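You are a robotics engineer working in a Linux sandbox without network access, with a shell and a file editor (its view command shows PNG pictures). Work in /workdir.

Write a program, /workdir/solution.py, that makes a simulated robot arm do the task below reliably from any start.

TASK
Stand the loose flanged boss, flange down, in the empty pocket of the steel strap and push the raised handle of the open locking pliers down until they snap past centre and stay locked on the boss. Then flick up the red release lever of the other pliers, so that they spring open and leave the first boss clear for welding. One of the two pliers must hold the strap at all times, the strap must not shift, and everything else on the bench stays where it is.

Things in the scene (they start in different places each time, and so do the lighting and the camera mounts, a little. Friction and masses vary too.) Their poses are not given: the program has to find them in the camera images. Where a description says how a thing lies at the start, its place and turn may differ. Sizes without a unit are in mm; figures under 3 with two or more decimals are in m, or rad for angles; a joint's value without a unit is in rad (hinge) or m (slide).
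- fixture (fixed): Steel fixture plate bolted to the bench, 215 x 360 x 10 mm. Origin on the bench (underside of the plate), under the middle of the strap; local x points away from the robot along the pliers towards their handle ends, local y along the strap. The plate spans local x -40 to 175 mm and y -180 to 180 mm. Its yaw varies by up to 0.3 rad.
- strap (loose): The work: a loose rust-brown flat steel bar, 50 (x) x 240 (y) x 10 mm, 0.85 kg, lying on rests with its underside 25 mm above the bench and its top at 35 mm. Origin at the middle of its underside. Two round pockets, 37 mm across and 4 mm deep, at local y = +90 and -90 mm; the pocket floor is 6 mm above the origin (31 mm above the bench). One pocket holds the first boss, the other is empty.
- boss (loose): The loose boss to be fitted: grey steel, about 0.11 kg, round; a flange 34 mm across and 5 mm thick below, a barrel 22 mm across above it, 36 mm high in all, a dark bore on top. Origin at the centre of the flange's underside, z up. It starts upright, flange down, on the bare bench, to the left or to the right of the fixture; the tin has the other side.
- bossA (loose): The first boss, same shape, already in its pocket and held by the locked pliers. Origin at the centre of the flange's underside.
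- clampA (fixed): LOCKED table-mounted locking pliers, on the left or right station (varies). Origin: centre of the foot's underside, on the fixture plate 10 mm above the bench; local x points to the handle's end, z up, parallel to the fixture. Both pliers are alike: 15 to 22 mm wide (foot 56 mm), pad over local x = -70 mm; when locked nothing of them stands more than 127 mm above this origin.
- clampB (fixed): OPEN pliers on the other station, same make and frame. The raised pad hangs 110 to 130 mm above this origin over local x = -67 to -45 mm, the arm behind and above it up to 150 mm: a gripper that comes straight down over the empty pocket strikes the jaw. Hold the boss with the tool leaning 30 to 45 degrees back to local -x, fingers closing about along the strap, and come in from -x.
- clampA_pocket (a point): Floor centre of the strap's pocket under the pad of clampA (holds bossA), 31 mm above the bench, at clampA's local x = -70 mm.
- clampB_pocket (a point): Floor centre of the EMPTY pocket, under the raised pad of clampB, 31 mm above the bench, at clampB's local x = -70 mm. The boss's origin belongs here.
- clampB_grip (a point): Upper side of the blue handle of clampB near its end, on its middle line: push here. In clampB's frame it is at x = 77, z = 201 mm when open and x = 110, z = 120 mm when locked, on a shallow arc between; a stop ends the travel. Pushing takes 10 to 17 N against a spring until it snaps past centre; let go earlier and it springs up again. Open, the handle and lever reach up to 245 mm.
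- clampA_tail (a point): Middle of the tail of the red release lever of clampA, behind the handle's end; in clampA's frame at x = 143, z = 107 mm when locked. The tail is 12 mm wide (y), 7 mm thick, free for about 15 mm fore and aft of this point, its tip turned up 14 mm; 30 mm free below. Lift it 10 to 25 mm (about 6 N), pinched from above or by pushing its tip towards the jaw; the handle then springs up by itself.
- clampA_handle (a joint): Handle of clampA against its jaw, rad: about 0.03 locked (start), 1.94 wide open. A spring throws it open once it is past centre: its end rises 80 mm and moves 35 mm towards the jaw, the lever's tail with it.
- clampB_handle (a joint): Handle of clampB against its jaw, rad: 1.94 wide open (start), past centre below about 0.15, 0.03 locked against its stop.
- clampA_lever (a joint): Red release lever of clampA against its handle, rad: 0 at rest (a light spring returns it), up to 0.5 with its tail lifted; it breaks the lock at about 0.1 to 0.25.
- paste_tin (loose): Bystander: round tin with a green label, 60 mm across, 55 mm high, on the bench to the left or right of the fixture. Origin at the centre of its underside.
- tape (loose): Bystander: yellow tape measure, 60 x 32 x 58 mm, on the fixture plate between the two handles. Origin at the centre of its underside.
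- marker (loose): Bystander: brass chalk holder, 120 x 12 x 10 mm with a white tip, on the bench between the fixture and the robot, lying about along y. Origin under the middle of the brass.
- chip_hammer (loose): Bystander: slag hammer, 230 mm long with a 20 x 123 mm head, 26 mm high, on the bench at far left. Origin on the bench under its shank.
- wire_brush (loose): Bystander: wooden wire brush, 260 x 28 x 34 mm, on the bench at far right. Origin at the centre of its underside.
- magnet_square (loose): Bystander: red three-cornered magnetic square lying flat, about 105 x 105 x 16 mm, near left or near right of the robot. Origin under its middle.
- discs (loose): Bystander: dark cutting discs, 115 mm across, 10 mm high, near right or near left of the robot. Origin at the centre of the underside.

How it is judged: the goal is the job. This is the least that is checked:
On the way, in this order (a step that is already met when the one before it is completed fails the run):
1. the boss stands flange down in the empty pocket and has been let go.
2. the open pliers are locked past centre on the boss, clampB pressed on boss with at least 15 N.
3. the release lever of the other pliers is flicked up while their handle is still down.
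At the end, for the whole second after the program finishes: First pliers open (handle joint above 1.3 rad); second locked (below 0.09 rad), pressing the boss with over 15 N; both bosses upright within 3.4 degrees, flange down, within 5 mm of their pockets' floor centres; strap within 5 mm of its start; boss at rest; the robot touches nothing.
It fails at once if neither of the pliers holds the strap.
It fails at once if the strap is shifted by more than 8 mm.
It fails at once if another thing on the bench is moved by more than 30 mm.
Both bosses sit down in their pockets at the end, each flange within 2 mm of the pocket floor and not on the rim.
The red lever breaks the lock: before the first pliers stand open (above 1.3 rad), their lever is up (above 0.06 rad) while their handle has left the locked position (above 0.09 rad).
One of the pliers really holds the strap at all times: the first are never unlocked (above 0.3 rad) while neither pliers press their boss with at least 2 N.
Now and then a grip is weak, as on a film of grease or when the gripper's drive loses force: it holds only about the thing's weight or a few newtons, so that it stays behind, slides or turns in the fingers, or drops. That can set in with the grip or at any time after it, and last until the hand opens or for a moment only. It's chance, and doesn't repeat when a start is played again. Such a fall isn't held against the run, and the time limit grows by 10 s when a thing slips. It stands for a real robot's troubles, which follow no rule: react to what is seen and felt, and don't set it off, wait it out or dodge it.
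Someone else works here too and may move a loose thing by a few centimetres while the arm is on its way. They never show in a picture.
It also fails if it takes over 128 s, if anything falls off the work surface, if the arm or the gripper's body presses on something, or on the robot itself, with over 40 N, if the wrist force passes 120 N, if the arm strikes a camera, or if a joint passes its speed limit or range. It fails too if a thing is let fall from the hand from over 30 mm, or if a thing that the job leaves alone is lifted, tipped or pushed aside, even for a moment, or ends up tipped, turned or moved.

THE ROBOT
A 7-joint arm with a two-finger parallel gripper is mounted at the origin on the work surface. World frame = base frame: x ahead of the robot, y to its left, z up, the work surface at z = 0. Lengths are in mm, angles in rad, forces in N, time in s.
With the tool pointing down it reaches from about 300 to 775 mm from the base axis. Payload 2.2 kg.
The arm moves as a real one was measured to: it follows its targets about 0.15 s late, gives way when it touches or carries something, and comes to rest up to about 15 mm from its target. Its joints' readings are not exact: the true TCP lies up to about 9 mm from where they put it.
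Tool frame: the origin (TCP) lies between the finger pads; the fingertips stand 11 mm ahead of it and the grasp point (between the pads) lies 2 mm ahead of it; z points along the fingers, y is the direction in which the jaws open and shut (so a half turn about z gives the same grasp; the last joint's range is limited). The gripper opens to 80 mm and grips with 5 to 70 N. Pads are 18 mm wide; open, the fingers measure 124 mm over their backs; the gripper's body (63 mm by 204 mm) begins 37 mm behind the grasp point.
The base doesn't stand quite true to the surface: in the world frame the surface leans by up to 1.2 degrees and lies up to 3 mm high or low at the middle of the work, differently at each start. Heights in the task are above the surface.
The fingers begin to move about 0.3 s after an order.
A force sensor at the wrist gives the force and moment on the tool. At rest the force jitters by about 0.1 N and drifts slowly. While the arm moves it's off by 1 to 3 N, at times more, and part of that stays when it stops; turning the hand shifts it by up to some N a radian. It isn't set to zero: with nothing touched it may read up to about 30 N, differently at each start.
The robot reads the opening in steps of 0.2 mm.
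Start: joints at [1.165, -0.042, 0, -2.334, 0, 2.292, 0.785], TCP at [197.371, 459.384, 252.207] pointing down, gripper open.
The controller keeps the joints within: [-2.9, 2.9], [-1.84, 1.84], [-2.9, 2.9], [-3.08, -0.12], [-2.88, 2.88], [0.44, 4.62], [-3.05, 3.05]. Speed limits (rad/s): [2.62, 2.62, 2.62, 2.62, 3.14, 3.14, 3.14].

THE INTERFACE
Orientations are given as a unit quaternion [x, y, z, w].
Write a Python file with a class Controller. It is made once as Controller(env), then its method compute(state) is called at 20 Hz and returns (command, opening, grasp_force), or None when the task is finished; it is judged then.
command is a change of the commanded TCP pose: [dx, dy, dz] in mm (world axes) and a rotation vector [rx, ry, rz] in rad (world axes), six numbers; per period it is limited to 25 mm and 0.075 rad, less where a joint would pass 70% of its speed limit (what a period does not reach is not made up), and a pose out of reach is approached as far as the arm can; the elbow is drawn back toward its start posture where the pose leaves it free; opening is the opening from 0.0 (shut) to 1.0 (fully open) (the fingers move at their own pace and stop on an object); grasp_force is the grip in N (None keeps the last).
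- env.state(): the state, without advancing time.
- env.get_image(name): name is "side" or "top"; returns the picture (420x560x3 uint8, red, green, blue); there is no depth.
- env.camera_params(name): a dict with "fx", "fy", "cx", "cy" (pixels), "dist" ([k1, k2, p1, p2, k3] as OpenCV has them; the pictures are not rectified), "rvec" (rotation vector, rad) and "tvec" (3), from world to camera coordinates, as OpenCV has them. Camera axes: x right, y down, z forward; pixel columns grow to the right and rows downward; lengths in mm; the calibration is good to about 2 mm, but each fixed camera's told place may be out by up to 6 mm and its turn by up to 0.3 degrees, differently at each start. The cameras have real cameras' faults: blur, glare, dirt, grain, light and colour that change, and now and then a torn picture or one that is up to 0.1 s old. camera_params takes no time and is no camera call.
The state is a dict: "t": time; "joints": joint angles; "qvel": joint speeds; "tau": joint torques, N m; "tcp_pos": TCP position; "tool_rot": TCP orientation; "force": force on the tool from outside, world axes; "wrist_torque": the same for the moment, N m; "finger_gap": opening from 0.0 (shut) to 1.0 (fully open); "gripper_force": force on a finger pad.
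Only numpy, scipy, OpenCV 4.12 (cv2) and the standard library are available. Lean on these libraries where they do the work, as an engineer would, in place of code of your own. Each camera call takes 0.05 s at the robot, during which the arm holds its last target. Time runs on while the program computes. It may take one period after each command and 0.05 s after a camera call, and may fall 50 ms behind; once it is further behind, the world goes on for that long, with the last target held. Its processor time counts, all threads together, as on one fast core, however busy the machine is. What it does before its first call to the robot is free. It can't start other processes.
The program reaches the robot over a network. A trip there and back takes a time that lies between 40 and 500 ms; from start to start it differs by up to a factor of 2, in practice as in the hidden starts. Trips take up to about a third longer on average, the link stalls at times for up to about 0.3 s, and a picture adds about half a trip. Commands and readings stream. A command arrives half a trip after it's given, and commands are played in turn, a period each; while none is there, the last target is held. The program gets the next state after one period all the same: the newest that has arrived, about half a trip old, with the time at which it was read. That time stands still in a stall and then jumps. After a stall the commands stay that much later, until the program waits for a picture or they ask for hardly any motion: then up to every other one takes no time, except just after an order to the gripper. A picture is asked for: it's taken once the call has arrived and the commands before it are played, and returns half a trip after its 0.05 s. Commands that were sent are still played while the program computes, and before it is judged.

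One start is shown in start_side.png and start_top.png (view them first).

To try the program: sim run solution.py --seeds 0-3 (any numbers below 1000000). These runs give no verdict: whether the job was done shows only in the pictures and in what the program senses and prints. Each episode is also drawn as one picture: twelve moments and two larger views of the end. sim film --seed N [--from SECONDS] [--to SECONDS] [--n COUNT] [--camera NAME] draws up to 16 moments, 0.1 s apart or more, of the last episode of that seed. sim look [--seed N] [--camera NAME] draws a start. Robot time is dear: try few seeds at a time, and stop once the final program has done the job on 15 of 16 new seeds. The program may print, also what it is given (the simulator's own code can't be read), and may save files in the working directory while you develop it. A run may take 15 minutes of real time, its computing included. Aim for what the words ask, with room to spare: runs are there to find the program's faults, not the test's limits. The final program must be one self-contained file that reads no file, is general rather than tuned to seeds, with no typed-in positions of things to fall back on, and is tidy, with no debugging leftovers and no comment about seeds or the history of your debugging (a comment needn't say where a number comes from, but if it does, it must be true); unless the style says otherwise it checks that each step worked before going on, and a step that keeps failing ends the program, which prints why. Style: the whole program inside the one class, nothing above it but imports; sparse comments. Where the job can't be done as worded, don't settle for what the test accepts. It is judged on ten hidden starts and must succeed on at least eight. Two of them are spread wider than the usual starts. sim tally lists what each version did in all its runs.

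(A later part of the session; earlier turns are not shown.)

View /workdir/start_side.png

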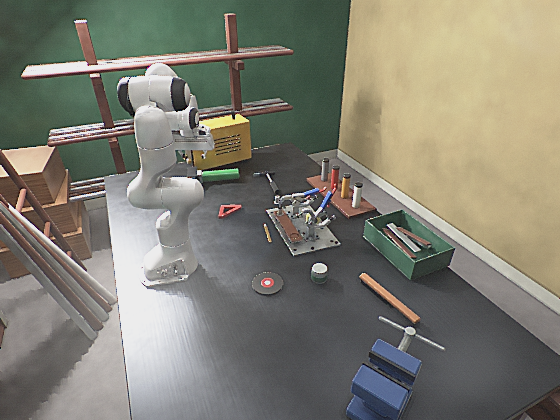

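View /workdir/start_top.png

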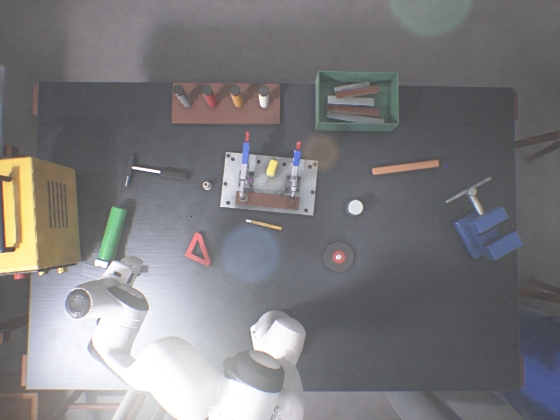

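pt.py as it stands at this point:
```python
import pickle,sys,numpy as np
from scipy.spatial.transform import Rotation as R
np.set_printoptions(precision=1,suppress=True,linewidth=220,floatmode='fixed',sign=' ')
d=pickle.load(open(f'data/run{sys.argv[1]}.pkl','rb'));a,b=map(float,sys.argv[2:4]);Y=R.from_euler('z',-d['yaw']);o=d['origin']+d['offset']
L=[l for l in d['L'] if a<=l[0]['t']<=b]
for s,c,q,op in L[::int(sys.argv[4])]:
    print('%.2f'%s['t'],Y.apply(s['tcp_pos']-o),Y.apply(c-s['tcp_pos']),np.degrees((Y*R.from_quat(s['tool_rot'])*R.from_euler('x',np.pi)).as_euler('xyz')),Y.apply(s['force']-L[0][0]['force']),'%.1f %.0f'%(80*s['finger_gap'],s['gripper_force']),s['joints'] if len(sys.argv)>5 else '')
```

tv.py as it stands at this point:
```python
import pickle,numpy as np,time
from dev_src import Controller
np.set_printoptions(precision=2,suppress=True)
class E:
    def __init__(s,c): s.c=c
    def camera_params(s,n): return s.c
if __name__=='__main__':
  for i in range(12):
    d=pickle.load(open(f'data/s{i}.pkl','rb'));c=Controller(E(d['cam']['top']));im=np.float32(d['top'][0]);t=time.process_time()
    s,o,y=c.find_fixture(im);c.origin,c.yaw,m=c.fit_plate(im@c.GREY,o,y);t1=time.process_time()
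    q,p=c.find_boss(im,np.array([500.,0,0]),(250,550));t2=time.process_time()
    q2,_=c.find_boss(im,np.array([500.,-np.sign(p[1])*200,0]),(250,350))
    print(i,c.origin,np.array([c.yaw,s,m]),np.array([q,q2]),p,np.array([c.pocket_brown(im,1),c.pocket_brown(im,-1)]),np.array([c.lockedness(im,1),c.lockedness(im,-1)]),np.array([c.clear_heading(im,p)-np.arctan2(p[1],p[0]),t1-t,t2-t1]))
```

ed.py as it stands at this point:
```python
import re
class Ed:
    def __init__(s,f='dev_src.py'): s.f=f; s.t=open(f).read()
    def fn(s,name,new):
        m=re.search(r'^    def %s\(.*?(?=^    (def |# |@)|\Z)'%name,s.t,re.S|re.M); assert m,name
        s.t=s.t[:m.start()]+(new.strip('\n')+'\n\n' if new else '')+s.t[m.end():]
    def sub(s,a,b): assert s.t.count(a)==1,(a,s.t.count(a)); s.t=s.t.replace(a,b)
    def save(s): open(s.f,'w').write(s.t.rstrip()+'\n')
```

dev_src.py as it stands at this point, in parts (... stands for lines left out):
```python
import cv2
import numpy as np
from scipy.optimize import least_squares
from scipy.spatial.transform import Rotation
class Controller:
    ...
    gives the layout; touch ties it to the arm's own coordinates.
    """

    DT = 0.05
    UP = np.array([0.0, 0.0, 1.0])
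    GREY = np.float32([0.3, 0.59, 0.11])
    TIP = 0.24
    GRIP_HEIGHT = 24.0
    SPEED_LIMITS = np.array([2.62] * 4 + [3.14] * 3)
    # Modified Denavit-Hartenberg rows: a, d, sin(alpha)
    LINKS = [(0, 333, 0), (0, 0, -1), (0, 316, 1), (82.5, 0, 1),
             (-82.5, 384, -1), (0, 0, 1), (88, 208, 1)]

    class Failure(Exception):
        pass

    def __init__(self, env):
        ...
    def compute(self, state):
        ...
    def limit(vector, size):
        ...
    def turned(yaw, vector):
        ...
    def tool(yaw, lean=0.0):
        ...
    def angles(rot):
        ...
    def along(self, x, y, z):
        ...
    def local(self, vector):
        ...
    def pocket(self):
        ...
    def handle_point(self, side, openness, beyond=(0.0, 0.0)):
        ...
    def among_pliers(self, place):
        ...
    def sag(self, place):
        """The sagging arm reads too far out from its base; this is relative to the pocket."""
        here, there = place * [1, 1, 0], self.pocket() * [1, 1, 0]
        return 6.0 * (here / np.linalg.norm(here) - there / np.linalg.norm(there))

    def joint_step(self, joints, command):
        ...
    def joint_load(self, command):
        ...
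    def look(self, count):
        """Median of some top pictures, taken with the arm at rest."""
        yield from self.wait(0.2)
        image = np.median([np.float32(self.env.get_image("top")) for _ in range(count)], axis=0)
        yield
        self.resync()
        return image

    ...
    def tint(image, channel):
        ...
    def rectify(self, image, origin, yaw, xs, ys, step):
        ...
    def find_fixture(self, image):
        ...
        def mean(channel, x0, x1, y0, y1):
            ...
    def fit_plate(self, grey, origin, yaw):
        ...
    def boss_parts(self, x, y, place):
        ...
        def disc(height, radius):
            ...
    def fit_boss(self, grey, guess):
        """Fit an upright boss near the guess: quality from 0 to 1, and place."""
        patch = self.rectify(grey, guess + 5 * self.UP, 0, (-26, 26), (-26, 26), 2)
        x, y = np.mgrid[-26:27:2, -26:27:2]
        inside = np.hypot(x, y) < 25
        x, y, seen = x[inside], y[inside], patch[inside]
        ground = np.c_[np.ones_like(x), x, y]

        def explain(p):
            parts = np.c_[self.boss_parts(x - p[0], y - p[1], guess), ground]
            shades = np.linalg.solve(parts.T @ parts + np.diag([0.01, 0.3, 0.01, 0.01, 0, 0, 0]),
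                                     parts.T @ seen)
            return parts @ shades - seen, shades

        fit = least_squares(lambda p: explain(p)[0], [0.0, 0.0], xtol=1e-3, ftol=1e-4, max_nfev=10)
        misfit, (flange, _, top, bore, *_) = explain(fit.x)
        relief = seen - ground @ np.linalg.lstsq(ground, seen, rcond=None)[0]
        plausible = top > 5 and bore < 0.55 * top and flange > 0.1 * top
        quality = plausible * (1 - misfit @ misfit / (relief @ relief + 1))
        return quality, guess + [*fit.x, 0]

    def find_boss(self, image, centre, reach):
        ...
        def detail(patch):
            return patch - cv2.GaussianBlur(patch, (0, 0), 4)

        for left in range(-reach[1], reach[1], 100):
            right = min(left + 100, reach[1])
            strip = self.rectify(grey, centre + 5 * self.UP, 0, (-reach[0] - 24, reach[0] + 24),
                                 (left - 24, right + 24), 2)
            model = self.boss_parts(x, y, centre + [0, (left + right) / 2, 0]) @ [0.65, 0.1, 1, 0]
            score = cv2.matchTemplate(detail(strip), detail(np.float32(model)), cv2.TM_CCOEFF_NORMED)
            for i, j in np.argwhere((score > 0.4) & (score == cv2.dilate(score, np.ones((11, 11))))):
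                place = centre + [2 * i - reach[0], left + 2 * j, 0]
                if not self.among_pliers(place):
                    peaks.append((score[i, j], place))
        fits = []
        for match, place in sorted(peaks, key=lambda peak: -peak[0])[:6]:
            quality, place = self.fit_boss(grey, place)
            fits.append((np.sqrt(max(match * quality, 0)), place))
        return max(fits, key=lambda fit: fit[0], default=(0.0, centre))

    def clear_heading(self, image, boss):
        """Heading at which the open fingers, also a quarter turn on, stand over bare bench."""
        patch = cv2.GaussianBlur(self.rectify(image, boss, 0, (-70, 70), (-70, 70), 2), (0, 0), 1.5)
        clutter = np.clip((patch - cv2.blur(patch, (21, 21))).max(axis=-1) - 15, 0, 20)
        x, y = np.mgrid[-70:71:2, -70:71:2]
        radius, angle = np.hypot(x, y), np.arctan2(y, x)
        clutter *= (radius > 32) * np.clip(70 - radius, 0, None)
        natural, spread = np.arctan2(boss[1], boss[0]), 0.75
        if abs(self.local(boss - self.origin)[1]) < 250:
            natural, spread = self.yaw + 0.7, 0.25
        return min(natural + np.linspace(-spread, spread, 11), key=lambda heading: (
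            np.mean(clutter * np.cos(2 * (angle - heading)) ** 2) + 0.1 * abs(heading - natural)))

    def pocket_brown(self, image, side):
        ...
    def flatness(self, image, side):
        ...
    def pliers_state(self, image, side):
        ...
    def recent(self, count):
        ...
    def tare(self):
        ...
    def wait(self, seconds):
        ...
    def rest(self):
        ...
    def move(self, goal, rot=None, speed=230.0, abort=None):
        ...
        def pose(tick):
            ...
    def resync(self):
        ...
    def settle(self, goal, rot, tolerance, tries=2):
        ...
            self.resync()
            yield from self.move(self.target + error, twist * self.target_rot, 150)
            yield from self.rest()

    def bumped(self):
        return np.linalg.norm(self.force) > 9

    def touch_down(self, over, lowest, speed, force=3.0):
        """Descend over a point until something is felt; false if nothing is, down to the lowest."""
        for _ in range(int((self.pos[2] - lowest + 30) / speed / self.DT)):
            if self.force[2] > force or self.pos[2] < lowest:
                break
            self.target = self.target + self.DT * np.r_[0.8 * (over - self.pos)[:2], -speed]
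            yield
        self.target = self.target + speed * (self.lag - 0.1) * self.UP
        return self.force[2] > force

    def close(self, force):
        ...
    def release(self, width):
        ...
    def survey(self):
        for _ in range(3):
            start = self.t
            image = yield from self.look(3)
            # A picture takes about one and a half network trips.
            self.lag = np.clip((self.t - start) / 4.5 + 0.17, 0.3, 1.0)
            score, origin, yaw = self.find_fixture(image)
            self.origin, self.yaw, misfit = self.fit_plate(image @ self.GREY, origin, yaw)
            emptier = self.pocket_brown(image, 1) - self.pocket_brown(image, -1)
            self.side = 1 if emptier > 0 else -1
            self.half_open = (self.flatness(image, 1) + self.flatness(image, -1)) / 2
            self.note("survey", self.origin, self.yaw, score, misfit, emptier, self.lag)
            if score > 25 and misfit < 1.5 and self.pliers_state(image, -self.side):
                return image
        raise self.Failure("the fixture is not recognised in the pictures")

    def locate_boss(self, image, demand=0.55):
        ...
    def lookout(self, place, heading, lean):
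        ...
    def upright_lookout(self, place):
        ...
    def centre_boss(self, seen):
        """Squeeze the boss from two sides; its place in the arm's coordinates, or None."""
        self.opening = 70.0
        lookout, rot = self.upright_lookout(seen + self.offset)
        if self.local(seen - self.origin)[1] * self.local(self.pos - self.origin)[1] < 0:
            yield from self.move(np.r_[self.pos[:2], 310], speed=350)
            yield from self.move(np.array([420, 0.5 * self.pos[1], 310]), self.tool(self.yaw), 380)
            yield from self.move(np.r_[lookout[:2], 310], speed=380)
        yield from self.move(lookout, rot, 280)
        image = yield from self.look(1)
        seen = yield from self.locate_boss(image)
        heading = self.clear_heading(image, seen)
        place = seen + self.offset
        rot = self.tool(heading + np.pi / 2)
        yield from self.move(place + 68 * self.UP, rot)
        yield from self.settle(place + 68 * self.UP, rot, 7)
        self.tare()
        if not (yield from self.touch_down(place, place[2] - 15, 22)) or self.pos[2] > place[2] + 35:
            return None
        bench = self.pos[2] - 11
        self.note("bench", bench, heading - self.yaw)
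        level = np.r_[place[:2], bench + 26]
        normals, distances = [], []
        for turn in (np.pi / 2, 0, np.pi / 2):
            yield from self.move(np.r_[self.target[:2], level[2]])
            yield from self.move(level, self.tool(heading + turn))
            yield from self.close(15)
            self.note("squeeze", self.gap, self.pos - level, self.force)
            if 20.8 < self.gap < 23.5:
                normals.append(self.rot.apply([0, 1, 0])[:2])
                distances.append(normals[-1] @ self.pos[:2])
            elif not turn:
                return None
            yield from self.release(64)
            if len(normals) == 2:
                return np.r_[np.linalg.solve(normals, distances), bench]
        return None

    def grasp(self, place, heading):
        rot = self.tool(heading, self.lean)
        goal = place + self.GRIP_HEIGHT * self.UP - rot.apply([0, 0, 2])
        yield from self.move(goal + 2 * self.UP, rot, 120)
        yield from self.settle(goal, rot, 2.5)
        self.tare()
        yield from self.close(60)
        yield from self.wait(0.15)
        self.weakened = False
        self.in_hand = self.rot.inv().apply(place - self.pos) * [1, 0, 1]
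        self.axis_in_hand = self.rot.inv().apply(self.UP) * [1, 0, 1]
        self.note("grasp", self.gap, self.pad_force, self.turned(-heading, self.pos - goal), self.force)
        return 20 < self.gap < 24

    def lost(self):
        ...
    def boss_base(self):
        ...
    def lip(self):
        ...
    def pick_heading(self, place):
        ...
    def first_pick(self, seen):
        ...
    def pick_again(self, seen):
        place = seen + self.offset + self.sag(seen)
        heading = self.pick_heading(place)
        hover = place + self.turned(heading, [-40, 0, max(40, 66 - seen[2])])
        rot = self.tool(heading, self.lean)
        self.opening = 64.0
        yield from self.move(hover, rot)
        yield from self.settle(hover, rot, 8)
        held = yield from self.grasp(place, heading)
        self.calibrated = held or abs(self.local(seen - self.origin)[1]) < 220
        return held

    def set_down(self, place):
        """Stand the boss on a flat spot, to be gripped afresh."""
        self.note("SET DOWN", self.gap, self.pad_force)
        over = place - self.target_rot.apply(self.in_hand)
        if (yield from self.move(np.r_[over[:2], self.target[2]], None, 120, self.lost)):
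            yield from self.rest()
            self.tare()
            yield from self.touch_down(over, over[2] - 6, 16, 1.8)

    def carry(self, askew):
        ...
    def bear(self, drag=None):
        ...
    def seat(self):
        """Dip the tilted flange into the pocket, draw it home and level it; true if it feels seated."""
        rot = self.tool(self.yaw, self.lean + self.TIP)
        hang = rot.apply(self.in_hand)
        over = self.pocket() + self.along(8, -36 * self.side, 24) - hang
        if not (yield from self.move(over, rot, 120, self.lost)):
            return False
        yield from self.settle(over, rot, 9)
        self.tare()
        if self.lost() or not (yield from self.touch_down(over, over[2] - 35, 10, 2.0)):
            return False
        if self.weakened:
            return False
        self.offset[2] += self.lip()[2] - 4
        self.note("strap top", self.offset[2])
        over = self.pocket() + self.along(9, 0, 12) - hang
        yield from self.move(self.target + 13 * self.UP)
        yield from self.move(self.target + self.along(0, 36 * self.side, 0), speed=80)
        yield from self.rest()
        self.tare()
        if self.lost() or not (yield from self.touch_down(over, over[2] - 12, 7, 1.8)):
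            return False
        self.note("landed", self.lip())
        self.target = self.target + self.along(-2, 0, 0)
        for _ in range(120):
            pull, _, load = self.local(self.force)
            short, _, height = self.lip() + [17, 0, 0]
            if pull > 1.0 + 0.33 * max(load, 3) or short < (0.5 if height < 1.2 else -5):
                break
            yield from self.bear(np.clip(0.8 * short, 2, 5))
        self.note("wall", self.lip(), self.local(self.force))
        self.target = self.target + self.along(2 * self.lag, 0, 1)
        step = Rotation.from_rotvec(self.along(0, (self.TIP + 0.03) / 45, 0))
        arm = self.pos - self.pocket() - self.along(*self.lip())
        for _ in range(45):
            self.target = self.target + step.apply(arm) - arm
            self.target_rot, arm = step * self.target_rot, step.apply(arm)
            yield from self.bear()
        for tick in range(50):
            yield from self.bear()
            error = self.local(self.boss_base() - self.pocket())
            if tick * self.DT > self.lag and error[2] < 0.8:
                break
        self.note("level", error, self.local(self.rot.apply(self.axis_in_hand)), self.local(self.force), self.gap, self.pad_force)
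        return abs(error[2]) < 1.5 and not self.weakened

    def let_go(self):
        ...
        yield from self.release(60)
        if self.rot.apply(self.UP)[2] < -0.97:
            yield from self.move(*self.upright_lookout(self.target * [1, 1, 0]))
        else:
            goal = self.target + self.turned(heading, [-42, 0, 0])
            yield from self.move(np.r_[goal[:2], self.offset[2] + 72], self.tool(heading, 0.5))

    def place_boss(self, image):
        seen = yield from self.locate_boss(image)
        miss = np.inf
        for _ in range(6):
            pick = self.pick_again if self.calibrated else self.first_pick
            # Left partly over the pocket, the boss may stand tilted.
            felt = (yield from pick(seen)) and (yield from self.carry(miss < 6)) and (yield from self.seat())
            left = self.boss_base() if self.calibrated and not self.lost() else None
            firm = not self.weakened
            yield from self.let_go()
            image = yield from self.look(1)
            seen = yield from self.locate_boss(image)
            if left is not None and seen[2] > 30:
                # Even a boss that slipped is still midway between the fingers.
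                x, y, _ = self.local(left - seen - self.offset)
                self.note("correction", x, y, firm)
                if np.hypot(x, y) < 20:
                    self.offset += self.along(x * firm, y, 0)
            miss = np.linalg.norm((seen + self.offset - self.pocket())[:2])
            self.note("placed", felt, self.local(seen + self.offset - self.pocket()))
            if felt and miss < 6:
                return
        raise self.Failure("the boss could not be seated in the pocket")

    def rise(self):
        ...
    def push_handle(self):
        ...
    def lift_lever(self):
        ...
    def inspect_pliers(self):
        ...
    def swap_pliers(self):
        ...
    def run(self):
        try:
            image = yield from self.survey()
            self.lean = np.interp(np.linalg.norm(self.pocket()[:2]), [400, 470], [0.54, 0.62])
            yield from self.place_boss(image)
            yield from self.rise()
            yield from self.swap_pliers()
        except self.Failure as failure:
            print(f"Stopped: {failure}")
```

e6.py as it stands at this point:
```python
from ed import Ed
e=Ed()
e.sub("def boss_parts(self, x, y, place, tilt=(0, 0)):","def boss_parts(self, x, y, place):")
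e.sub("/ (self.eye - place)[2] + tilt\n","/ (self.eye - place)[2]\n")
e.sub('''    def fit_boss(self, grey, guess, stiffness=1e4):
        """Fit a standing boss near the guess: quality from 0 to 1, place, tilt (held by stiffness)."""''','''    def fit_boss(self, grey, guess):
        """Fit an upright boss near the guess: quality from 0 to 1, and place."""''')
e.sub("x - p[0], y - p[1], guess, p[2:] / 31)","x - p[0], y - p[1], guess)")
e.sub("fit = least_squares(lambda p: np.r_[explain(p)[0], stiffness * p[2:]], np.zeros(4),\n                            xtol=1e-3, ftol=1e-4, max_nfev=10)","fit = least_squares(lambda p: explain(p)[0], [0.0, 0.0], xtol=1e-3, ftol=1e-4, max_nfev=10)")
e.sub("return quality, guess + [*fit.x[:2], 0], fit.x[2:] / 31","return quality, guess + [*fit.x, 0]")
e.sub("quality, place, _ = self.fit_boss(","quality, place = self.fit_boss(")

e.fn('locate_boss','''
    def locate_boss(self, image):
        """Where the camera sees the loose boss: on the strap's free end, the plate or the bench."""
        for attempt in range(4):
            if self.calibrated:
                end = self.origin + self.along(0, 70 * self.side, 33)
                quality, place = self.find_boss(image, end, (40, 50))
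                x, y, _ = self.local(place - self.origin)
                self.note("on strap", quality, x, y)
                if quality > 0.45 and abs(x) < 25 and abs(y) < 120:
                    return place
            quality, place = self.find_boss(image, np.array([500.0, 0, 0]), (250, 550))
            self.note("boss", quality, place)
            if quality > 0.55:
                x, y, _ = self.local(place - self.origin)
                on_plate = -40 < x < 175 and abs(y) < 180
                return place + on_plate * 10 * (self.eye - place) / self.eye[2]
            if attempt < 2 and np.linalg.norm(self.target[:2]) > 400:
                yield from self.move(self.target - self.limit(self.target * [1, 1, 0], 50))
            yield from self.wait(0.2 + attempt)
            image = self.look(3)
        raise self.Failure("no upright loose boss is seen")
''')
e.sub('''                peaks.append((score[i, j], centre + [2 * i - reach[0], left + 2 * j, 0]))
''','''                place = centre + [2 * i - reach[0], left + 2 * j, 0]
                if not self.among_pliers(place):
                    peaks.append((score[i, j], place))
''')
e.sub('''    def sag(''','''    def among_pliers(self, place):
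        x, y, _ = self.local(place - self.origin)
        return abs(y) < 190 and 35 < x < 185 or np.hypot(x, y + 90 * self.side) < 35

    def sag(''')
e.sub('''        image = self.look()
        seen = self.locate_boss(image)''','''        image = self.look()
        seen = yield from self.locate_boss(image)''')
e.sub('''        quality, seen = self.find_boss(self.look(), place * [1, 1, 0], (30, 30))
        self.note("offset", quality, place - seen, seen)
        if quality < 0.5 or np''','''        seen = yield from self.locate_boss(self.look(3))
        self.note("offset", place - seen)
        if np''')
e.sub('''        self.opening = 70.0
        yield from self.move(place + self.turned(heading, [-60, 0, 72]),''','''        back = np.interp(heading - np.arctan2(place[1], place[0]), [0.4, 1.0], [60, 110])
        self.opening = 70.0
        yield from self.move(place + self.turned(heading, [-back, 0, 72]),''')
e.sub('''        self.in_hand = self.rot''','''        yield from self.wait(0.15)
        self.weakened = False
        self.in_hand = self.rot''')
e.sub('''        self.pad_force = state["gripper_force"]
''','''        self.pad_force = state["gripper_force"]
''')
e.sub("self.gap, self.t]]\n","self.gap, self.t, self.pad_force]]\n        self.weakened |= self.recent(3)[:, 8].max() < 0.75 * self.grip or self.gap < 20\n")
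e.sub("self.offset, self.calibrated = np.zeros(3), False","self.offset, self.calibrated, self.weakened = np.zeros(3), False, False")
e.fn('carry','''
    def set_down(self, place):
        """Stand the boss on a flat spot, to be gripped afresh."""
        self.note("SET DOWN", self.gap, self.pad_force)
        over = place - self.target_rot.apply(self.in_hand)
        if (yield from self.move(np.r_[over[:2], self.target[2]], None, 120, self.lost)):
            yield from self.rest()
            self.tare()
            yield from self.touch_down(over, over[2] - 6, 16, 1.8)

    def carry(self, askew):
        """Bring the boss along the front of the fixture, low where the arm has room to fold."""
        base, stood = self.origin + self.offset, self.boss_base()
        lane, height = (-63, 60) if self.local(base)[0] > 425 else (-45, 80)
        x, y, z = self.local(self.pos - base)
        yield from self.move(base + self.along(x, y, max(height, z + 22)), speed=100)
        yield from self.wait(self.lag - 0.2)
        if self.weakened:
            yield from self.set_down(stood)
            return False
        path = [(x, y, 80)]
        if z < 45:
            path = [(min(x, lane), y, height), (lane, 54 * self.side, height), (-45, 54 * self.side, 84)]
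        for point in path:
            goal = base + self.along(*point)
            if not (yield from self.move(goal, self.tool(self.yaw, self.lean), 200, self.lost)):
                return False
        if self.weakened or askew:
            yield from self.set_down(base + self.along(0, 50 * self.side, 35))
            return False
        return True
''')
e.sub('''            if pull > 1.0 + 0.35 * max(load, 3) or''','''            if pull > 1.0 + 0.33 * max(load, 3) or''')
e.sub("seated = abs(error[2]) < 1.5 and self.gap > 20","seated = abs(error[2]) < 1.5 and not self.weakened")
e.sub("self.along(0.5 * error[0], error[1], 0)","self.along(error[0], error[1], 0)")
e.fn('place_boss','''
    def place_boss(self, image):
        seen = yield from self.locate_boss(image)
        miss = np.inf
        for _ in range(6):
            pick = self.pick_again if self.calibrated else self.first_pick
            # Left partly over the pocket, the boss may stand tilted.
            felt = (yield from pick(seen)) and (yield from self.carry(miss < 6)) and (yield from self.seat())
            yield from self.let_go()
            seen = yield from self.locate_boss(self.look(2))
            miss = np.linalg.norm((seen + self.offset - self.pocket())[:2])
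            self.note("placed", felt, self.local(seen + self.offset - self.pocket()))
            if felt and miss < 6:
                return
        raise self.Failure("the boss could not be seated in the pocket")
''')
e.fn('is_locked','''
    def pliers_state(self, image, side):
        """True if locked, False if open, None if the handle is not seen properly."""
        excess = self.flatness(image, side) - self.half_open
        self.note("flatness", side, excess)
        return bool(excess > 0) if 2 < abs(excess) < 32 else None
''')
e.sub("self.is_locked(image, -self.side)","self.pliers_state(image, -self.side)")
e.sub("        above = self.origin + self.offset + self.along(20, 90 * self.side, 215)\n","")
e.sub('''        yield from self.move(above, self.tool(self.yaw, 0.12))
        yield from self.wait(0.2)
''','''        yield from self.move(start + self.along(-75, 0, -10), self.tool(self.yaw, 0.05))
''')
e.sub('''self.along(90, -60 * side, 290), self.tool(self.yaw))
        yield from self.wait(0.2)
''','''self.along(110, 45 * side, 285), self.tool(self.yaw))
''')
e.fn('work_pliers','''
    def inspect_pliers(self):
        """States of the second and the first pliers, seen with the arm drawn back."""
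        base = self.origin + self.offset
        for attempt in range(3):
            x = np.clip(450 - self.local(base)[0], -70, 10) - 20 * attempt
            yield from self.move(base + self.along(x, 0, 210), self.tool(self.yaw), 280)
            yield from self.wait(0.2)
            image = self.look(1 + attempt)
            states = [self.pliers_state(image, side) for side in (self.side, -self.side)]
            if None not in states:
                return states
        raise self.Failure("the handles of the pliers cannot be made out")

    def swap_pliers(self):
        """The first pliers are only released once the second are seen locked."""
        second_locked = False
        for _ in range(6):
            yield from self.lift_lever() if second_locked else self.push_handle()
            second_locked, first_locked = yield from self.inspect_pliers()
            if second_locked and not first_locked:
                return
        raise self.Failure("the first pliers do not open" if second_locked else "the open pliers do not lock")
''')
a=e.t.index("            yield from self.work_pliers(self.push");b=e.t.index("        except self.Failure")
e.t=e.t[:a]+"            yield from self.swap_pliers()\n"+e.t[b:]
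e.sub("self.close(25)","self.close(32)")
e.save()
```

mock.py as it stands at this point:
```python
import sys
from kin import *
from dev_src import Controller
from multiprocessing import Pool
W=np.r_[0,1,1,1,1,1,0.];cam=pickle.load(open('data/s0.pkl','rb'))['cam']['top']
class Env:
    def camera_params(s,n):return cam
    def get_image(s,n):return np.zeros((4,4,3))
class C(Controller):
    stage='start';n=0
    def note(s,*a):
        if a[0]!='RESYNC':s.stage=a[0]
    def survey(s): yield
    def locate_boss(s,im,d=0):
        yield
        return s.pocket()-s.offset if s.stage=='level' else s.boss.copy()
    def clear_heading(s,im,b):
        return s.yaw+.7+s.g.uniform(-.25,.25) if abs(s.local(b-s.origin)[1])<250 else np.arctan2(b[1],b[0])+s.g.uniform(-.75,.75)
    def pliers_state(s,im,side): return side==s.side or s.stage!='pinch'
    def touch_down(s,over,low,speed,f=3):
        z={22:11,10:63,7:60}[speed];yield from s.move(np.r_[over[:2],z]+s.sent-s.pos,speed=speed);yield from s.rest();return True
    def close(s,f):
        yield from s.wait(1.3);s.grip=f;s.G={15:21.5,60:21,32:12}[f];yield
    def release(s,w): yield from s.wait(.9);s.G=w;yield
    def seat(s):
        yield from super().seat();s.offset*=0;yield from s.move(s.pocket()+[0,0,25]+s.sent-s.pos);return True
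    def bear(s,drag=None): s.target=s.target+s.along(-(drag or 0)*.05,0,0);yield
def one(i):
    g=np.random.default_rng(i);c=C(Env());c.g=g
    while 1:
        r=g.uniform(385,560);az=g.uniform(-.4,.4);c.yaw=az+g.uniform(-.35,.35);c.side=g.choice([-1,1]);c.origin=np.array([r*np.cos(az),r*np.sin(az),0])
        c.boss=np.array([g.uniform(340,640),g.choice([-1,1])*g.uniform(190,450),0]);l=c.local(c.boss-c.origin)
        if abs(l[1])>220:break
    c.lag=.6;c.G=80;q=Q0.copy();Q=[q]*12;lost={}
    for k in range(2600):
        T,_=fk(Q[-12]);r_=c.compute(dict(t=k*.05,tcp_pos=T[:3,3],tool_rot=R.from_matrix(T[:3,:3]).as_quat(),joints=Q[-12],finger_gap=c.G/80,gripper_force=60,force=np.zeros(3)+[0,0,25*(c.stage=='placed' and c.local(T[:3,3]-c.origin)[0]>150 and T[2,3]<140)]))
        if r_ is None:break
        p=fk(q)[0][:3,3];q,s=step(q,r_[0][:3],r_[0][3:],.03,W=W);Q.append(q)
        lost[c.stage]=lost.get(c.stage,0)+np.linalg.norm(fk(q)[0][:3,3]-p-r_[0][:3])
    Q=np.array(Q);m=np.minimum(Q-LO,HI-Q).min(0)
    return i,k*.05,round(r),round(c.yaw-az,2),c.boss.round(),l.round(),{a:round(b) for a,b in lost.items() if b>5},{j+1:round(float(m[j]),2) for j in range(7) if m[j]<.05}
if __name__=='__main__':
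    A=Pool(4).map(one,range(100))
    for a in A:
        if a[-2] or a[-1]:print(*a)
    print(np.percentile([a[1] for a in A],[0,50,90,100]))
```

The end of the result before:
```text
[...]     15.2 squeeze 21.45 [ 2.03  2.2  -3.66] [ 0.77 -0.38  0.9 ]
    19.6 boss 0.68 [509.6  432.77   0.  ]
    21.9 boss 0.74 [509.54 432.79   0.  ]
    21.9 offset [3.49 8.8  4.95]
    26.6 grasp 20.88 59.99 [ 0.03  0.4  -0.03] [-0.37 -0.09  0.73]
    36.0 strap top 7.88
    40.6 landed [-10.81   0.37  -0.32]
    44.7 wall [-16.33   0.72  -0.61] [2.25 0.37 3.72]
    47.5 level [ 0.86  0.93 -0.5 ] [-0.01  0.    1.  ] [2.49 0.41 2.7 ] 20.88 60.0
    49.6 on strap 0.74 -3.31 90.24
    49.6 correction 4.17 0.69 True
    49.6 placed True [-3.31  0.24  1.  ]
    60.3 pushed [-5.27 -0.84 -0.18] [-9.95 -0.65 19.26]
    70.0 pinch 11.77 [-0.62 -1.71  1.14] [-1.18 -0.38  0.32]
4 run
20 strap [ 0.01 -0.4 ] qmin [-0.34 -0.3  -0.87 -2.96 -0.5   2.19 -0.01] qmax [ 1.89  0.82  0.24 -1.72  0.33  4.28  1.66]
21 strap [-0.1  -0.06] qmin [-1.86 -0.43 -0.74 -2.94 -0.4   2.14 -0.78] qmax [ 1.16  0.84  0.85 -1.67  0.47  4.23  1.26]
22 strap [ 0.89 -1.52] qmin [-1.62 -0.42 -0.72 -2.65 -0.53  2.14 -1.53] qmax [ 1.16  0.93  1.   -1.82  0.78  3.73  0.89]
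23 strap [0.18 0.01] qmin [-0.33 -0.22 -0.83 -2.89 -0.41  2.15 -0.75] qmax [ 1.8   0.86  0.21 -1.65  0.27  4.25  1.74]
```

```bash
cd /workdir; python3 pt.py 4 62.3 67 4; cat > t4.py <<'E'
from tv import *
import cv2
T=[]
for s,k in((23,0),(23,2),(20,0),(20,2),(10,0),(4,3),(5,0),(0,0)):
    d=pickle.load(open(f'data/run{s}.pkl','rb'));c=Controller(E(d['cam']));c.origin,c.yaw,c.side=d['origin'],d['yaw'],d['side']
    im=np.float32(d['I'][k][1]);q,p=c.find_boss(im,np.array([500.,0,0]),(250,550));f=c.fit_boss(im@c.GREY,p)[0];print(s,q,f,q*q/f)
    T.append(c.rectify(im,p+[0,0,5],0,(-70,70),(-70,70),.4)[::-1,::-1,::-1].copy());cv2.circle(T[-1],(175,175),43,(0,255,0))
cv2.imwrite('z.png',cv2.vconcat([cv2.hconcat(T[j:j+4]) for j in (0,4)]).clip(0,255).astype('u1'))
E
python3 t4.py
```

View /workdir/z.png

```text
62.34 [-9.1 69.8 64.1] [ 1.5  1.6 -2.5] [ -0.3 -35.9   0.6] [ 0.0  0.0  0.0] 20.9 60 
62.54 [-9.1 69.8 64.1] [ 0.9  0.9  5.6] [ -0.3 -35.9   0.6] [-0.5 -0.2  0.4] 20.9 60 
62.73 [-9.1 69.8 64.1] [  0.1   0.1  16.2] [ -0.3 -35.9   0.6] [-0.5 -0.4  0.2] 20.9 60 
62.95 [-9.0 69.8 64.2] [-0.1 -0.1 17.0] [ -0.3 -35.9   0.6] [-0.1 -0.2 -1.2] 20.9 60 
63.12 [-8.1 70.5 65.9] [-1.1 -0.8 15.2] [ -0.1 -36.0   0.5] [ 0.2 -0.1 -1.9] 20.9 60 
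63.33 [-4.1 71.9 75.2] [-6.8 -3.2  3.2] [  0.8 -36.3  -0.4] [ 0.7 -0.7 -1.1] 20.9 60 
63.52 [-5.3 71.7 77.2] [-1.0 -9.1  3.1] [  1.0 -36.0  -0.6] [ 0.2 -0.0 -1.2] 20.9 60 
63.73 [-8.3 70.6 75.5] [  7.4 -15.3   6.9] [  0.8 -35.7  -0.6] [ 0.0 -0.0 -1.7] 20.9 60 
63.93 [-9.8 69.6 76.6] [ 10.4 -16.3   6.5] [  0.8 -36.5  -0.5] [ 0.7 -0.1 -1.0] 20.9 60 
64.16 [-6.9 63.1 82.2] [ 7.5 -9.8  0.8] [  0.1 -41.8   0.5] [-0.2  0.2 -1.1] 20.9 60 
64.35 [-5.8 53.9 80.6] [ 6.5 -0.6  2.4] [ -1.3 -46.2   1.8] [ 0.5  0.3 -2.5] 20.9 60 
64.55 [-3.4 53.6 78.4] [ 4.0 -0.3  4.6] [ -1.6 -47.7   2.3] [ 0.6  0.3 -2.0] 20.9 60 
64.72 [-1.9 54.5 79.2] [ 2.5 -1.2  3.8] [ -1.5 -47.9   2.3] [ 0.1 -0.0 -1.8] 21.4 13 
64.95 [-1.9 54.5 79.3] [ 2.9 -1.4  1.8] [ -1.5 -47.9   2.3] [ 0.4  0.4 -2.4] 20.7 13 
65.13 [-1.4 54.5 80.2] [ 2.8 -1.6 -1.1] [ -1.5 -48.1   2.2] [-0.0  0.1 -1.1] 0.8 0 
65.35 [-1.3 54.2 80.2] [ 3.0 -1.5 -3.2] [ -1.5 -48.1   2.2] [-0.0  0.3 -0.9] 0.4 0 
65.54 [-1.2 53.5 80.1] [ 3.2 -0.9 -5.0] [ -1.5 -48.1   2.1] [ 0.3  0.1 -1.2] 0.4 0 
65.68 [-1.2 52.9 79.1] [ 3.5 -0.3 -6.1] [ -1.6 -48.0   2.2] [ 0.1  0.1 -1.0] 0.4 0 
65.92 [-0.8 52.6 76.6] [ 3.3  0.2 -5.5] [ -1.8 -48.0   2.3] [-0.1  0.1 -0.6] 0.4 0 
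66.15 [  0.0  52.6  75.5] [ 2.6  0.3  0.3] [ -1.8 -48.2   2.4] [ 0.2  0.1  0.7] 0.4 1 
66.35 [  0.7  52.6  74.7] [ 2.0  0.2  1.1] [ -1.8 -48.3   2.4] [ 0.3  0.4  1.0] 0.4 1 
66.54 [  0.8  52.7  72.5] [ 1.9  0.2  3.3] [ -1.8 -48.3   2.4] [-0.0  0.6  0.2] 0.4 0 
66.71 [  1.2  53.0  71.7] [ 1.4 -0.2  4.1] [ -1.8 -48.3   2.4] [ 0.2  0.3 -0.8] 0.4 0 
66.95 [  1.3  53.1  71.8] [ 0.1 -0.2  3.9] [ -1.8 -48.3   2.4] [ 0.3 -0.1 -0.7] 12.0 0 
23 0.5598063296409419 0.42355601670743204 0.7398859049204105
23 0.6761483757163207 0.575852867081688 0.7939122163282823
20 0.6694527598567677 0.565294615505257 0.7928025234757881
20 0.6345023604831906 0.531943887617174 0.7568340474070387
10 0.7219541395541655 0.670824580867782 0.7769807405464267
4 0.6668249907281559 0.5795053164657447 0.7673019653580511
5 0.8590602858162423 0.927530192359336 0.7956448002943068
0 0.8031956121171878 0.8027176521116067 0.8036738567132053
```

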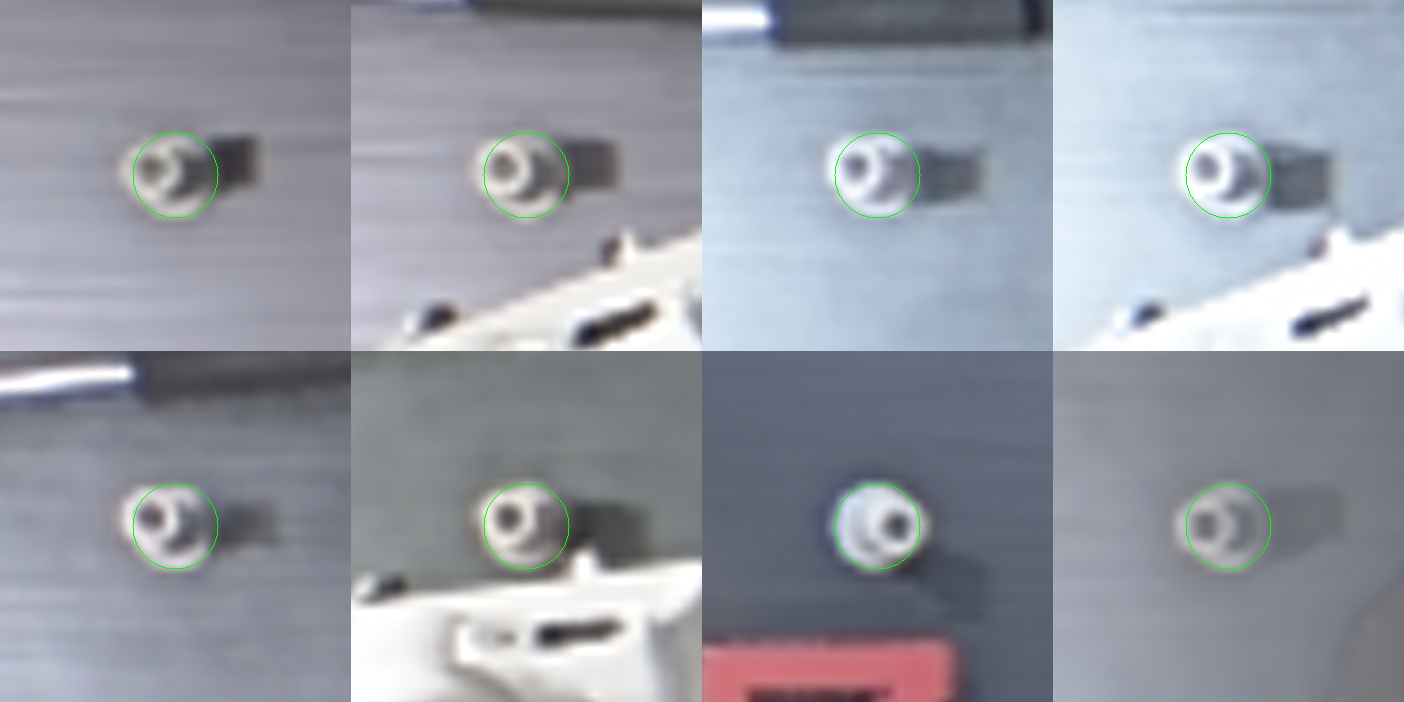

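```bash
cd /workdir; cp dev_src.py old_src.py; cat > e10.py <<'E'
from ed import Ed
e=Ed()
e.sub('''        ground = np.c_[np.ones_like(x), x, y]

        def explain(p):
            parts = np.c_[self.boss_parts(x - p[0], y - p[1], guess), ground]
            shades = np.linalg.solve(parts.T @ parts + np.diag([0.01, 0.3, 0.01, 0.01, 0, 0, 0]),
                                     parts.T @ seen)
''','''        ground = np.c_[np.ones_like(x), x, y]
        damping = np.diag([0.01, 0.3, 0.01, 0.01, 0.5, 0.5, 0, 0, 0])

        def shadow(p, angle):
            z = (x - p[0] + 1j * (y - p[1])) * np.exp(-1j * angle)
            return (0.5 - 0.5 * np.tanh((abs(z.imag) - 11) / 2.4)) * np.clip(z.real / 4, 0, 1)

        darkest = min(np.arange(0, 2 * np.pi, 0.2), key=lambda angle: np.average(
            seen, weights=shadow((0, 0), angle) * (np.hypot(x, y) > 20)))

        def explain(p):
            body, cast = self.boss_parts(x - p[0], y - p[1], guess), shadow(p, darkest)
            parts = np.c_[body, cast * body[:, 0], cast * (1 - body.sum(axis=1)), ground]
            shades = np.linalg.solve(parts.T @ parts + damping, parts.T @ seen)
''')
e.fn('clear_heading','''
    def squeeze_headings(self, boss):
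        """Two headings a quarter turn apart; at the first the fingers come down on bare bench."""
        patch = self.rectify(self.first_image, boss, 0, (-70, 70), (-70, 70), 2)
        patch = cv2.GaussianBlur(patch, (0, 0), 1.5)
        bench = cv2.medianBlur(np.uint8(patch.clip(0, 255)), 61)
        x, y = np.mgrid[-70:71:2, -70:71:2]
        radius, angle = np.hypot(x, y), np.arctan2(y, x)
        clutter = np.clip(np.abs(patch - bench).max(axis=-1) - 8, 0, 10)
        clutter += np.clip((patch - bench).max(axis=-1) - 20, 0, 30)
        clutter += np.clip(np.ptp(patch - bench, axis=-1) - 15, 0, 30)
        clutter *= (radius > 30) * np.clip(70 - radius, 0, None)
        radial = np.arctan2(boss[1], boss[0])
        headings = radial + np.linspace(-0.75, 0.75, 11)
        if abs(self.local(boss - self.origin)[1]) < 250:
            headings = self.yaw + np.linspace(0.45, 0.95, 5)

        def cost(pair):
            under = np.sin(angle - pair[0]) ** 6 + 0.3 * np.sin(angle - pair[1]) ** 6
            return np.mean(clutter * under) + 0.3 * abs(pair[0] - radial) + 0.4 * abs(pair[1] - radial)

        pairs = np.c_[headings, headings + np.pi / 2]
        return min([*pairs, *pairs[:, ::-1]], key=cost)
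''')
a=e.t.index("        heading = self.clear_heading(image, seen)");b=e.t.index("    def grasp(")
e.t=e.t[:a]+'''        first, second = self.squeeze_headings(seen)
        place = seen + self.offset + self.sag(seen)
        yield from self.move(place + 68 * self.UP, self.tool(first))
        yield from self.settle(place + 68 * self.UP, self.tool(first), 7)
        self.tare()
        touched = yield from self.touch_down(place, place[2] - 15, 22)
        if not touched or self.pos[2] > place[2] + 33:
            return None
        bench = self.pos[2] - 11
        self.note("bench", bench, first, second)
        level = np.r_[place[:2], bench + 31]
        normals, distances = [], []
        for heading in (first, second, first):
            yield from self.move(np.r_[self.target[:2], level[2]])
            yield from self.move(level, self.tool(heading))
            yield from self.close(15)
            self.note("squeeze", self.gap, self.pos - level, self.force)
            if 20.8 < self.gap < 23.5:
                normals.append(self.rot.apply([0, 1, 0])[:2])
                distances.append(normals[-1] @ self.pos[:2])
            elif heading == second:
                return None
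            yield from self.release(64)
            if len(normals) == 2:
                return np.r_[np.linalg.solve(normals, distances), bench]
        return None

'''+e.t[b:]
e.sub("self.opening = 70.0","self.opening = 64.0")
e.sub('''                return image
        raise self.Failure("the fixture''','''                self.first_image = image
                self.offset = self.limit(self.pocket() * [1, 1, 0], self.SAG)
                self.lean = np.interp(np.linalg.norm(self.pocket()[:2]), [405, 475], [0.54, 0.62])
                return
        raise self.Failure("the fixture''')
e.sub('''            image = yield from self.survey()
            self.lean = np.interp(np.linalg.norm(self.pocket()[:2]), [400, 470], [0.54, 0.62])
            yield from self.place_boss(image)''','''            yield from self.survey()
            yield from self.place_boss()''')
e.sub('''    def place_boss(self, image):
        seen = yield from self.locate_boss(image)''','''    def place_boss(self):
        seen = yield from self.locate_boss(self.first_image)''')
e.sub("return 6.0 * (here","return self.SAG * (here")
e.sub("    GRIP_HEIGHT = 24.0\n","    GRIP_HEIGHT = 24.0\n    SAG = 6.0\n")
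e.sub("speed, force=3.0):","speed, force=3.0, abort=None):")
e.sub("or self.pos[2] < lowest:","or self.pos[2] < lowest or (abort and abort()):")
e.sub("if self.lost() or not (yield from self.touch_down(over, over[2] - 35, 10, 2.0)):","if not (yield from self.touch_down(over, over[2] - 35, 10, 2.0, self.lost)):")
e.sub("if self.lost() or not (yield from self.touch_down(over, over[2] - 12, 7, 1.8)):","if not (yield from self.touch_down(over, over[2] - 12, 7, 1.8, self.lost)):")
e.sub("over[2] - 6, 16, 1.8)","over[2] - 6, 16, 1.8, self.lost)")
e.save()
E
python3 e10.py; cat > t5.py <<'E'
from tv import *
import glob,old_src
for f in sorted(glob.glob('data/run*.pkl')):
    d=pickle.load(open(f,'rb'));o=[]
    for K in(old_src.Controller,Controller):
        c=K(E(d['cam']));c.origin,c.yaw,c.side=d['origin'],d['yaw'],d['side'];im=c.first_image=np.float32(d['I'][0][1])
        q,p=c.find_boss(im,np.array([500.,0,0]),(250,550));q2=c.find_boss(im,np.array([500.,-np.sign(p[1])*200,0]),(250,350))[0]
        S=[c.find_boss(np.float32(i),c.origin+c.along(0,70*c.side,33),(40,50)) for t,i in d['I']];k=np.argmax([a[0] for a in S])
        o+=[np.array([q,q2]),p[:2].round(1),np.array([S[0][0],S[k][0]]),c.local(S[k][1]-c.pocket())[:2].round(1),'|']
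    print(f[8:-4],*o,c.squeeze_headings(p))
E
python3 t5.py
```

```text
0 [0.8 0. ] [380.  368.1] [0. 0.] [  0. -20.] | [0.86 0.  ] [379.9 368.3] [0. 0.] [  0. -20.] | [2.34 0.77]
1 [0.89 0.55] [ 513.1 -265.5] [0.   0.77] [-1.2 -0.9] | [0.91 0.62] [ 512.9 -265.7] [0.   0.79] [ -9.1 -45.5] | [ 0.94 -0.63]
10 [0.72 0.  ] [552.8 410.4] [0.  0.8] [-1.3 -0. ] | [0.8 0. ] [552.9 410.5] [0.   0.81] [-1.1 -0. ] | [2.51 0.94]
11 [0.  0.5] [414.6 242.5] [0.   0.76] [-1.9 -0.1] | [0.76 0.58] [414.3 242. ] [0.   0.78] [-1.6 -0.5] | [1.8  0.23]
12 [0.84 0.  ] [427.4 397.7] [0.   0.71] [-3.3  0.8] | [0.88 0.47] [427.3 397.8] [0.   0.77] [-3.6  0.7] | [-0.    1.57]
13 [0.85 0.52] [458.5 249.7] [0.   0.63] [-1.8 -0.5] | [0.89 0.63] [458.5 249.7] [0.  0.7] [-2.  -0.8] | [2.22 0.65]
14 [0.92 0.46] [ 599.1 -213.8] [0.   0.75] [-2.3  1.3] | [0.93 0.54] [ 599. -214.] [0.   0.78] [-2.7  1. ] | [2.25 0.68]
2 [0.9  0.31] [460.4 229.2] [0.   0.76] [-10.   -0.8] | [0.93 0.35] [460.5 229. ] [0.  0.8] [-10.1  -1.3] | [2.03 0.46]
20 [0.67 0.  ] [523.5 405.7] [0.  0.6] [-3.4  0.1] | [0.83 0.  ] [523.8 405.9] [0.   0.61] [-3.4  0.1] | [0.81 2.38]
21 [0.9 0. ] [ 504.4 -437.5] [0.   0.67] [-2.  -0.3] | [0.9 0. ] [ 504.4 -437.5] [0.   0.68] [-1.9 -0.2] | [ 0.86 -0.71]
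22 [0.89 0.  ] [ 496.4 -281. ] [0.   0.87] [-1.4  0.9] | [0.89 0.  ] [ 496.3 -281. ] [0.   0.88] [-1.5  0.8] | [ 1.06 -0.52]
23 [0.56 0.34] [487.9 420.8] [0.   0.74] [-3.3  0.2] | [0.76 0.  ] [487.5 421. ] [0.   0.75] [-2.9 -0.1] | [2.28 0.71]
3 [0.9 0. ] [ 511.1 -252.7] [0.   0.81] [-6.7 -2.3] | [0.9 0. ] [ 511.  -252.8] [0.   0.86] [-6.6 -2.5] | [ 0.96 -0.61]
4 [0.87 0.29] [532.2 310. ] [0.   0.79] [-0.6  0.8] | [0.9 0. ] [532.3 310. ] [0.   0.84] [ -8. -20.] | [2.1  0.53]
5 [0.86 0.  ] [ 386.4 -312.7] [0.   0.77] [ 6.2 29.9] | [0.88 0.  ] [ 386.1 -313. ] [0.   0.83] [ 6. 30.] | [ 0.29 -1.28]
8 [0.93 0.  ] [455.1 235. ] [0.   0.79] [-1.6  0.9] | [0.95 0.  ] [455.1 234.9] [0.   0.82] [-1.2  0.3] | [2.16 0.59]
```

```bash
cd /workdir; cat > e11.py <<'E'
from ed import Ed
e=Ed()
e.fn('among_pliers','''
    def on_plate(self, place, margin=0):
        x, y, _ = self.local(place - self.origin)
        return -40 - margin < x < 175 + margin and abs(y) < 180 + margin

    def among_pliers(self, place):
        x, y, _ = self.local(place - self.origin)
        return (self.on_plate(place, 10) and x > 35) or np.hypot(x, y + 90 * self.side) < 35
''')
e.sub('''            fits.append((np.sqrt(max(match * quality, 0)), place))
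''','''            if centre[2] == 0 and self.on_plate(place, 8):
                quality *= 0.6  # the plate's bolt holes resemble the bore
            fits.append((np.sqrt(max(match * quality, 0)), place))
''')
e.sub('''                x, y, _ = self.local(place - self.origin)
                on_plate = -40 < x < 175 and abs(y) < 180
                return place + on_plate * 10''','''                return place + self.on_plate(place) * 10''')
e.sub("bench + 31]","bench + 33]")
e.save()
E
python3 e11.py; python3 t5.py | cut -d'|' -f2 | cut -c1-14 | tr '\n' ' '; python3 - <<'E'
s=open('/workdir/mock.py').read()
s=s.replace("def survey(s): yield","def survey(s):\n        s.first_image=None;s.lean=np.interp(np.linalg.norm(s.pocket()[:2]),[405,475],[.54,.62]);yield")
s=s.replace("    def pliers_state","    def squeeze_headings(s,b):\n        h=s.clear_heading(0,b);return s.g.permutation([h,h+np.pi/2])\n    def pliers_state")
open('/workdir/mock.py','w').write(s)
E
OMP_NUM_THREADS=1 python3 mock.py; cat > m2.py <<'E'
import mock,sys,numpy as np
np.set_printoptions(precision=2,suppress=True,linewidth=200)
o=mock.C.compute
def f(s,st):
    r=o(s,st)
    if s.stage==sys.argv[2] and round(st['t']*20)%8==0: print(s.local(s.pos-s.origin).round(),s.local(s.sent-s.origin).round(),st['joints'])
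    return r
mock.C.compute=f;print(mock.one(int(sys.argv[1])))
E
python3 m2.py 34 placed | head -22
```

```text
 [0.86 0.  ] [  [0.91 0.62] [  [0.8 0. ] [55  [0.76 0.45] [  [0.88 0.47] [  [0.89 0.49] [  [0.93 0.43] [  [0.93 0.35] [  [0.83 0.  ] [  [0.9 0. ] [ 5  [0.89 0.  ] [  [0.76 0.  ] [  [0.9 0. ] [ 5  [0.9 0. ] [53  [0.88 0.  ] [  [0.95 0.  ] [ 
multiprocessing.pool.RemoteTraceback: 
"""
Traceback (most recent call last):
  File "/workdir/mock.py", line 39, in one
    T,_=fk(Q[-12]);r_=c.compute(dict(t=k*.05,tcp_pos=T[:3,3],tool_rot=R.from_matrix(T[:3,:3]).as_quat(),joints=Q[-12],finger_gap=c.G/80,gripper_force=60,force=np.zeros(3)+[0,0,25*(c.stage=='placed' and c.local(T[:3,3]-c.origin)[0]>150 and T[2,3]<140)]))
                      ~~~~~~~~~^^^^^^^^^^^^^^^^^^^^^^^^^^^^^^^^^^^^^^^^^^^^^^^^^^^^^^^^^^^^^^^^^^^^^^^^^^^^^^^^^^^^^^^^^^^^^^^^^^^^^^^^^^^^^^^^^^^^^^^^^^^^^^^^^^^^^^^^^^^^^^^^^^^^^^^^^^^^^^^^^^^^^^^^^^^^^^^^^^^^^^^^^^^^^^^^^^^^^^^^^^^^^^^^^^^^^^^^^^^^^^
  File "/workdir/dev_src.py", line 57, in compute
    next(self.steps)
    ~~~~^^^^^^^^^^^^
  File "/workdir/dev_src.py", line 782, in run
    yield from self.place_boss()
  File "/workdir/dev_src.py", line 675, in place_boss
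    felt = (yield from pick(seen)) and (yield from self.carry(miss < 6)) and (yield from self.seat())
                                                                              ^^^^^^^^^^^^^^^^^^^^^^
  File "/workdir/mock.py", line 29, in seat
    yield from super().seat();s.offset*=0;yield from s.move(s.pocket()+[0,0,25]+s.sent-s.pos);return True
    ^^^^^^^^^^^^^^^^^^^^^^^^^
  File "/workdir/dev_src.py", line 621, in seat
    if not (yield from self.touch_down(over, over[2] - 35, 10, 2.0, self.lost)):
                       ~~~~~~~~~~~~~~~^^^^^^^^^^^^^^^^^^^^^^^^^^^^^^^^^^^^^^^^
TypeError: C.touch_down() takes from 4 to 5 positional arguments but 6 were given
"""

The above exception was the direct cause of the following exception:

Traceback (most recent call last):
  File "/workdir/mock.py", line 46, in <module>
    A=Pool(4).map(one,range(100))
TypeError: C.touch_down() takes from 4 to 5 positional arguments but 6 were given
Traceback (most recent call last):
  File "/workdir/m2.py", line 8, in <module>
    mock.C.compute=f;print(mock.one(int(sys.argv[1])))
                           ~~~~~~~~^^^^^^^^^^^^^^^^^^
  File "/workdir/mock.py", line 39, in one
    T,_=fk(Q[-12]);r_=c.compute(dict(t=k*.05,tcp_pos=T[:3,3],tool_rot=R.from_matrix(T[:3,:3]).as_quat(),joints=Q[-12],finger_gap=c.G/80,gripper_force=60,force=np.zeros(3)+[0,0,25*(c.stage=='placed' and c.local(T[:3,3]-c.origin)[0]>150 and T[2,3]<140)]))
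                      ~~~~~~~~~^^^^^^^^^^^^^^^^^^^^^^^^^^^^^^^^^^^^^^^^^^^^^^^^^^^^^^^^^^^^^^^^^^^^^^^^^^^^^^^^^^^^^^^^^^^^^^^^^^^^^^^^^^^^^^^^^^^^^^^^^^^^^^^^^^^^^^^^^^^^^^^^^^^^^^^^^^^^^^^^^^^^^^^^^^^^^^^^^^^^^^^^^^^^^^^^^^^^^^^^^^^^^^^^^^^^^^^^^^^^^^
  File "/workdir/m2.py", line 5, in f
    r=o(s,st)
  File "/workdir/dev_src.py", line 57, in compute
    next(self.steps)
    ~~~~^^^^^^^^^^^^
  File "/workdir/dev_src.py", line 782, in run
    yield from self.place_boss()
  File "/workdir/dev_src.py", line 675, in place_boss
    felt = (yield from pick(seen)) and (yield from self.carry(miss < 6)) and (yield from self.seat())
                                                                              ^^^^^^^^^^^^^^^^^^^^^^
  File "/workdir/mock.py", line 29, in seat
    yield from super().seat();s.offset*=0;yield from s.move(s.pocket()+[0,0,25]+s.sent-s.pos);return True
    ^^^^^^^^^^^^^^^^^^^^^^^^^
  File "/workdir/dev_src.py", line 621, in seat
    if not (yield from self.touch_down(over, over[2] - 35, 10, 2.0, self.lost)):
                       ~~~~~~~~~~~~~~~^^^^^^^^^^^^^^^^^^^^^^^^^^^^^^^^^^^^^^^^
TypeError: C.touch_down() takes from 4 to 5 positional arguments but 6 were given
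```

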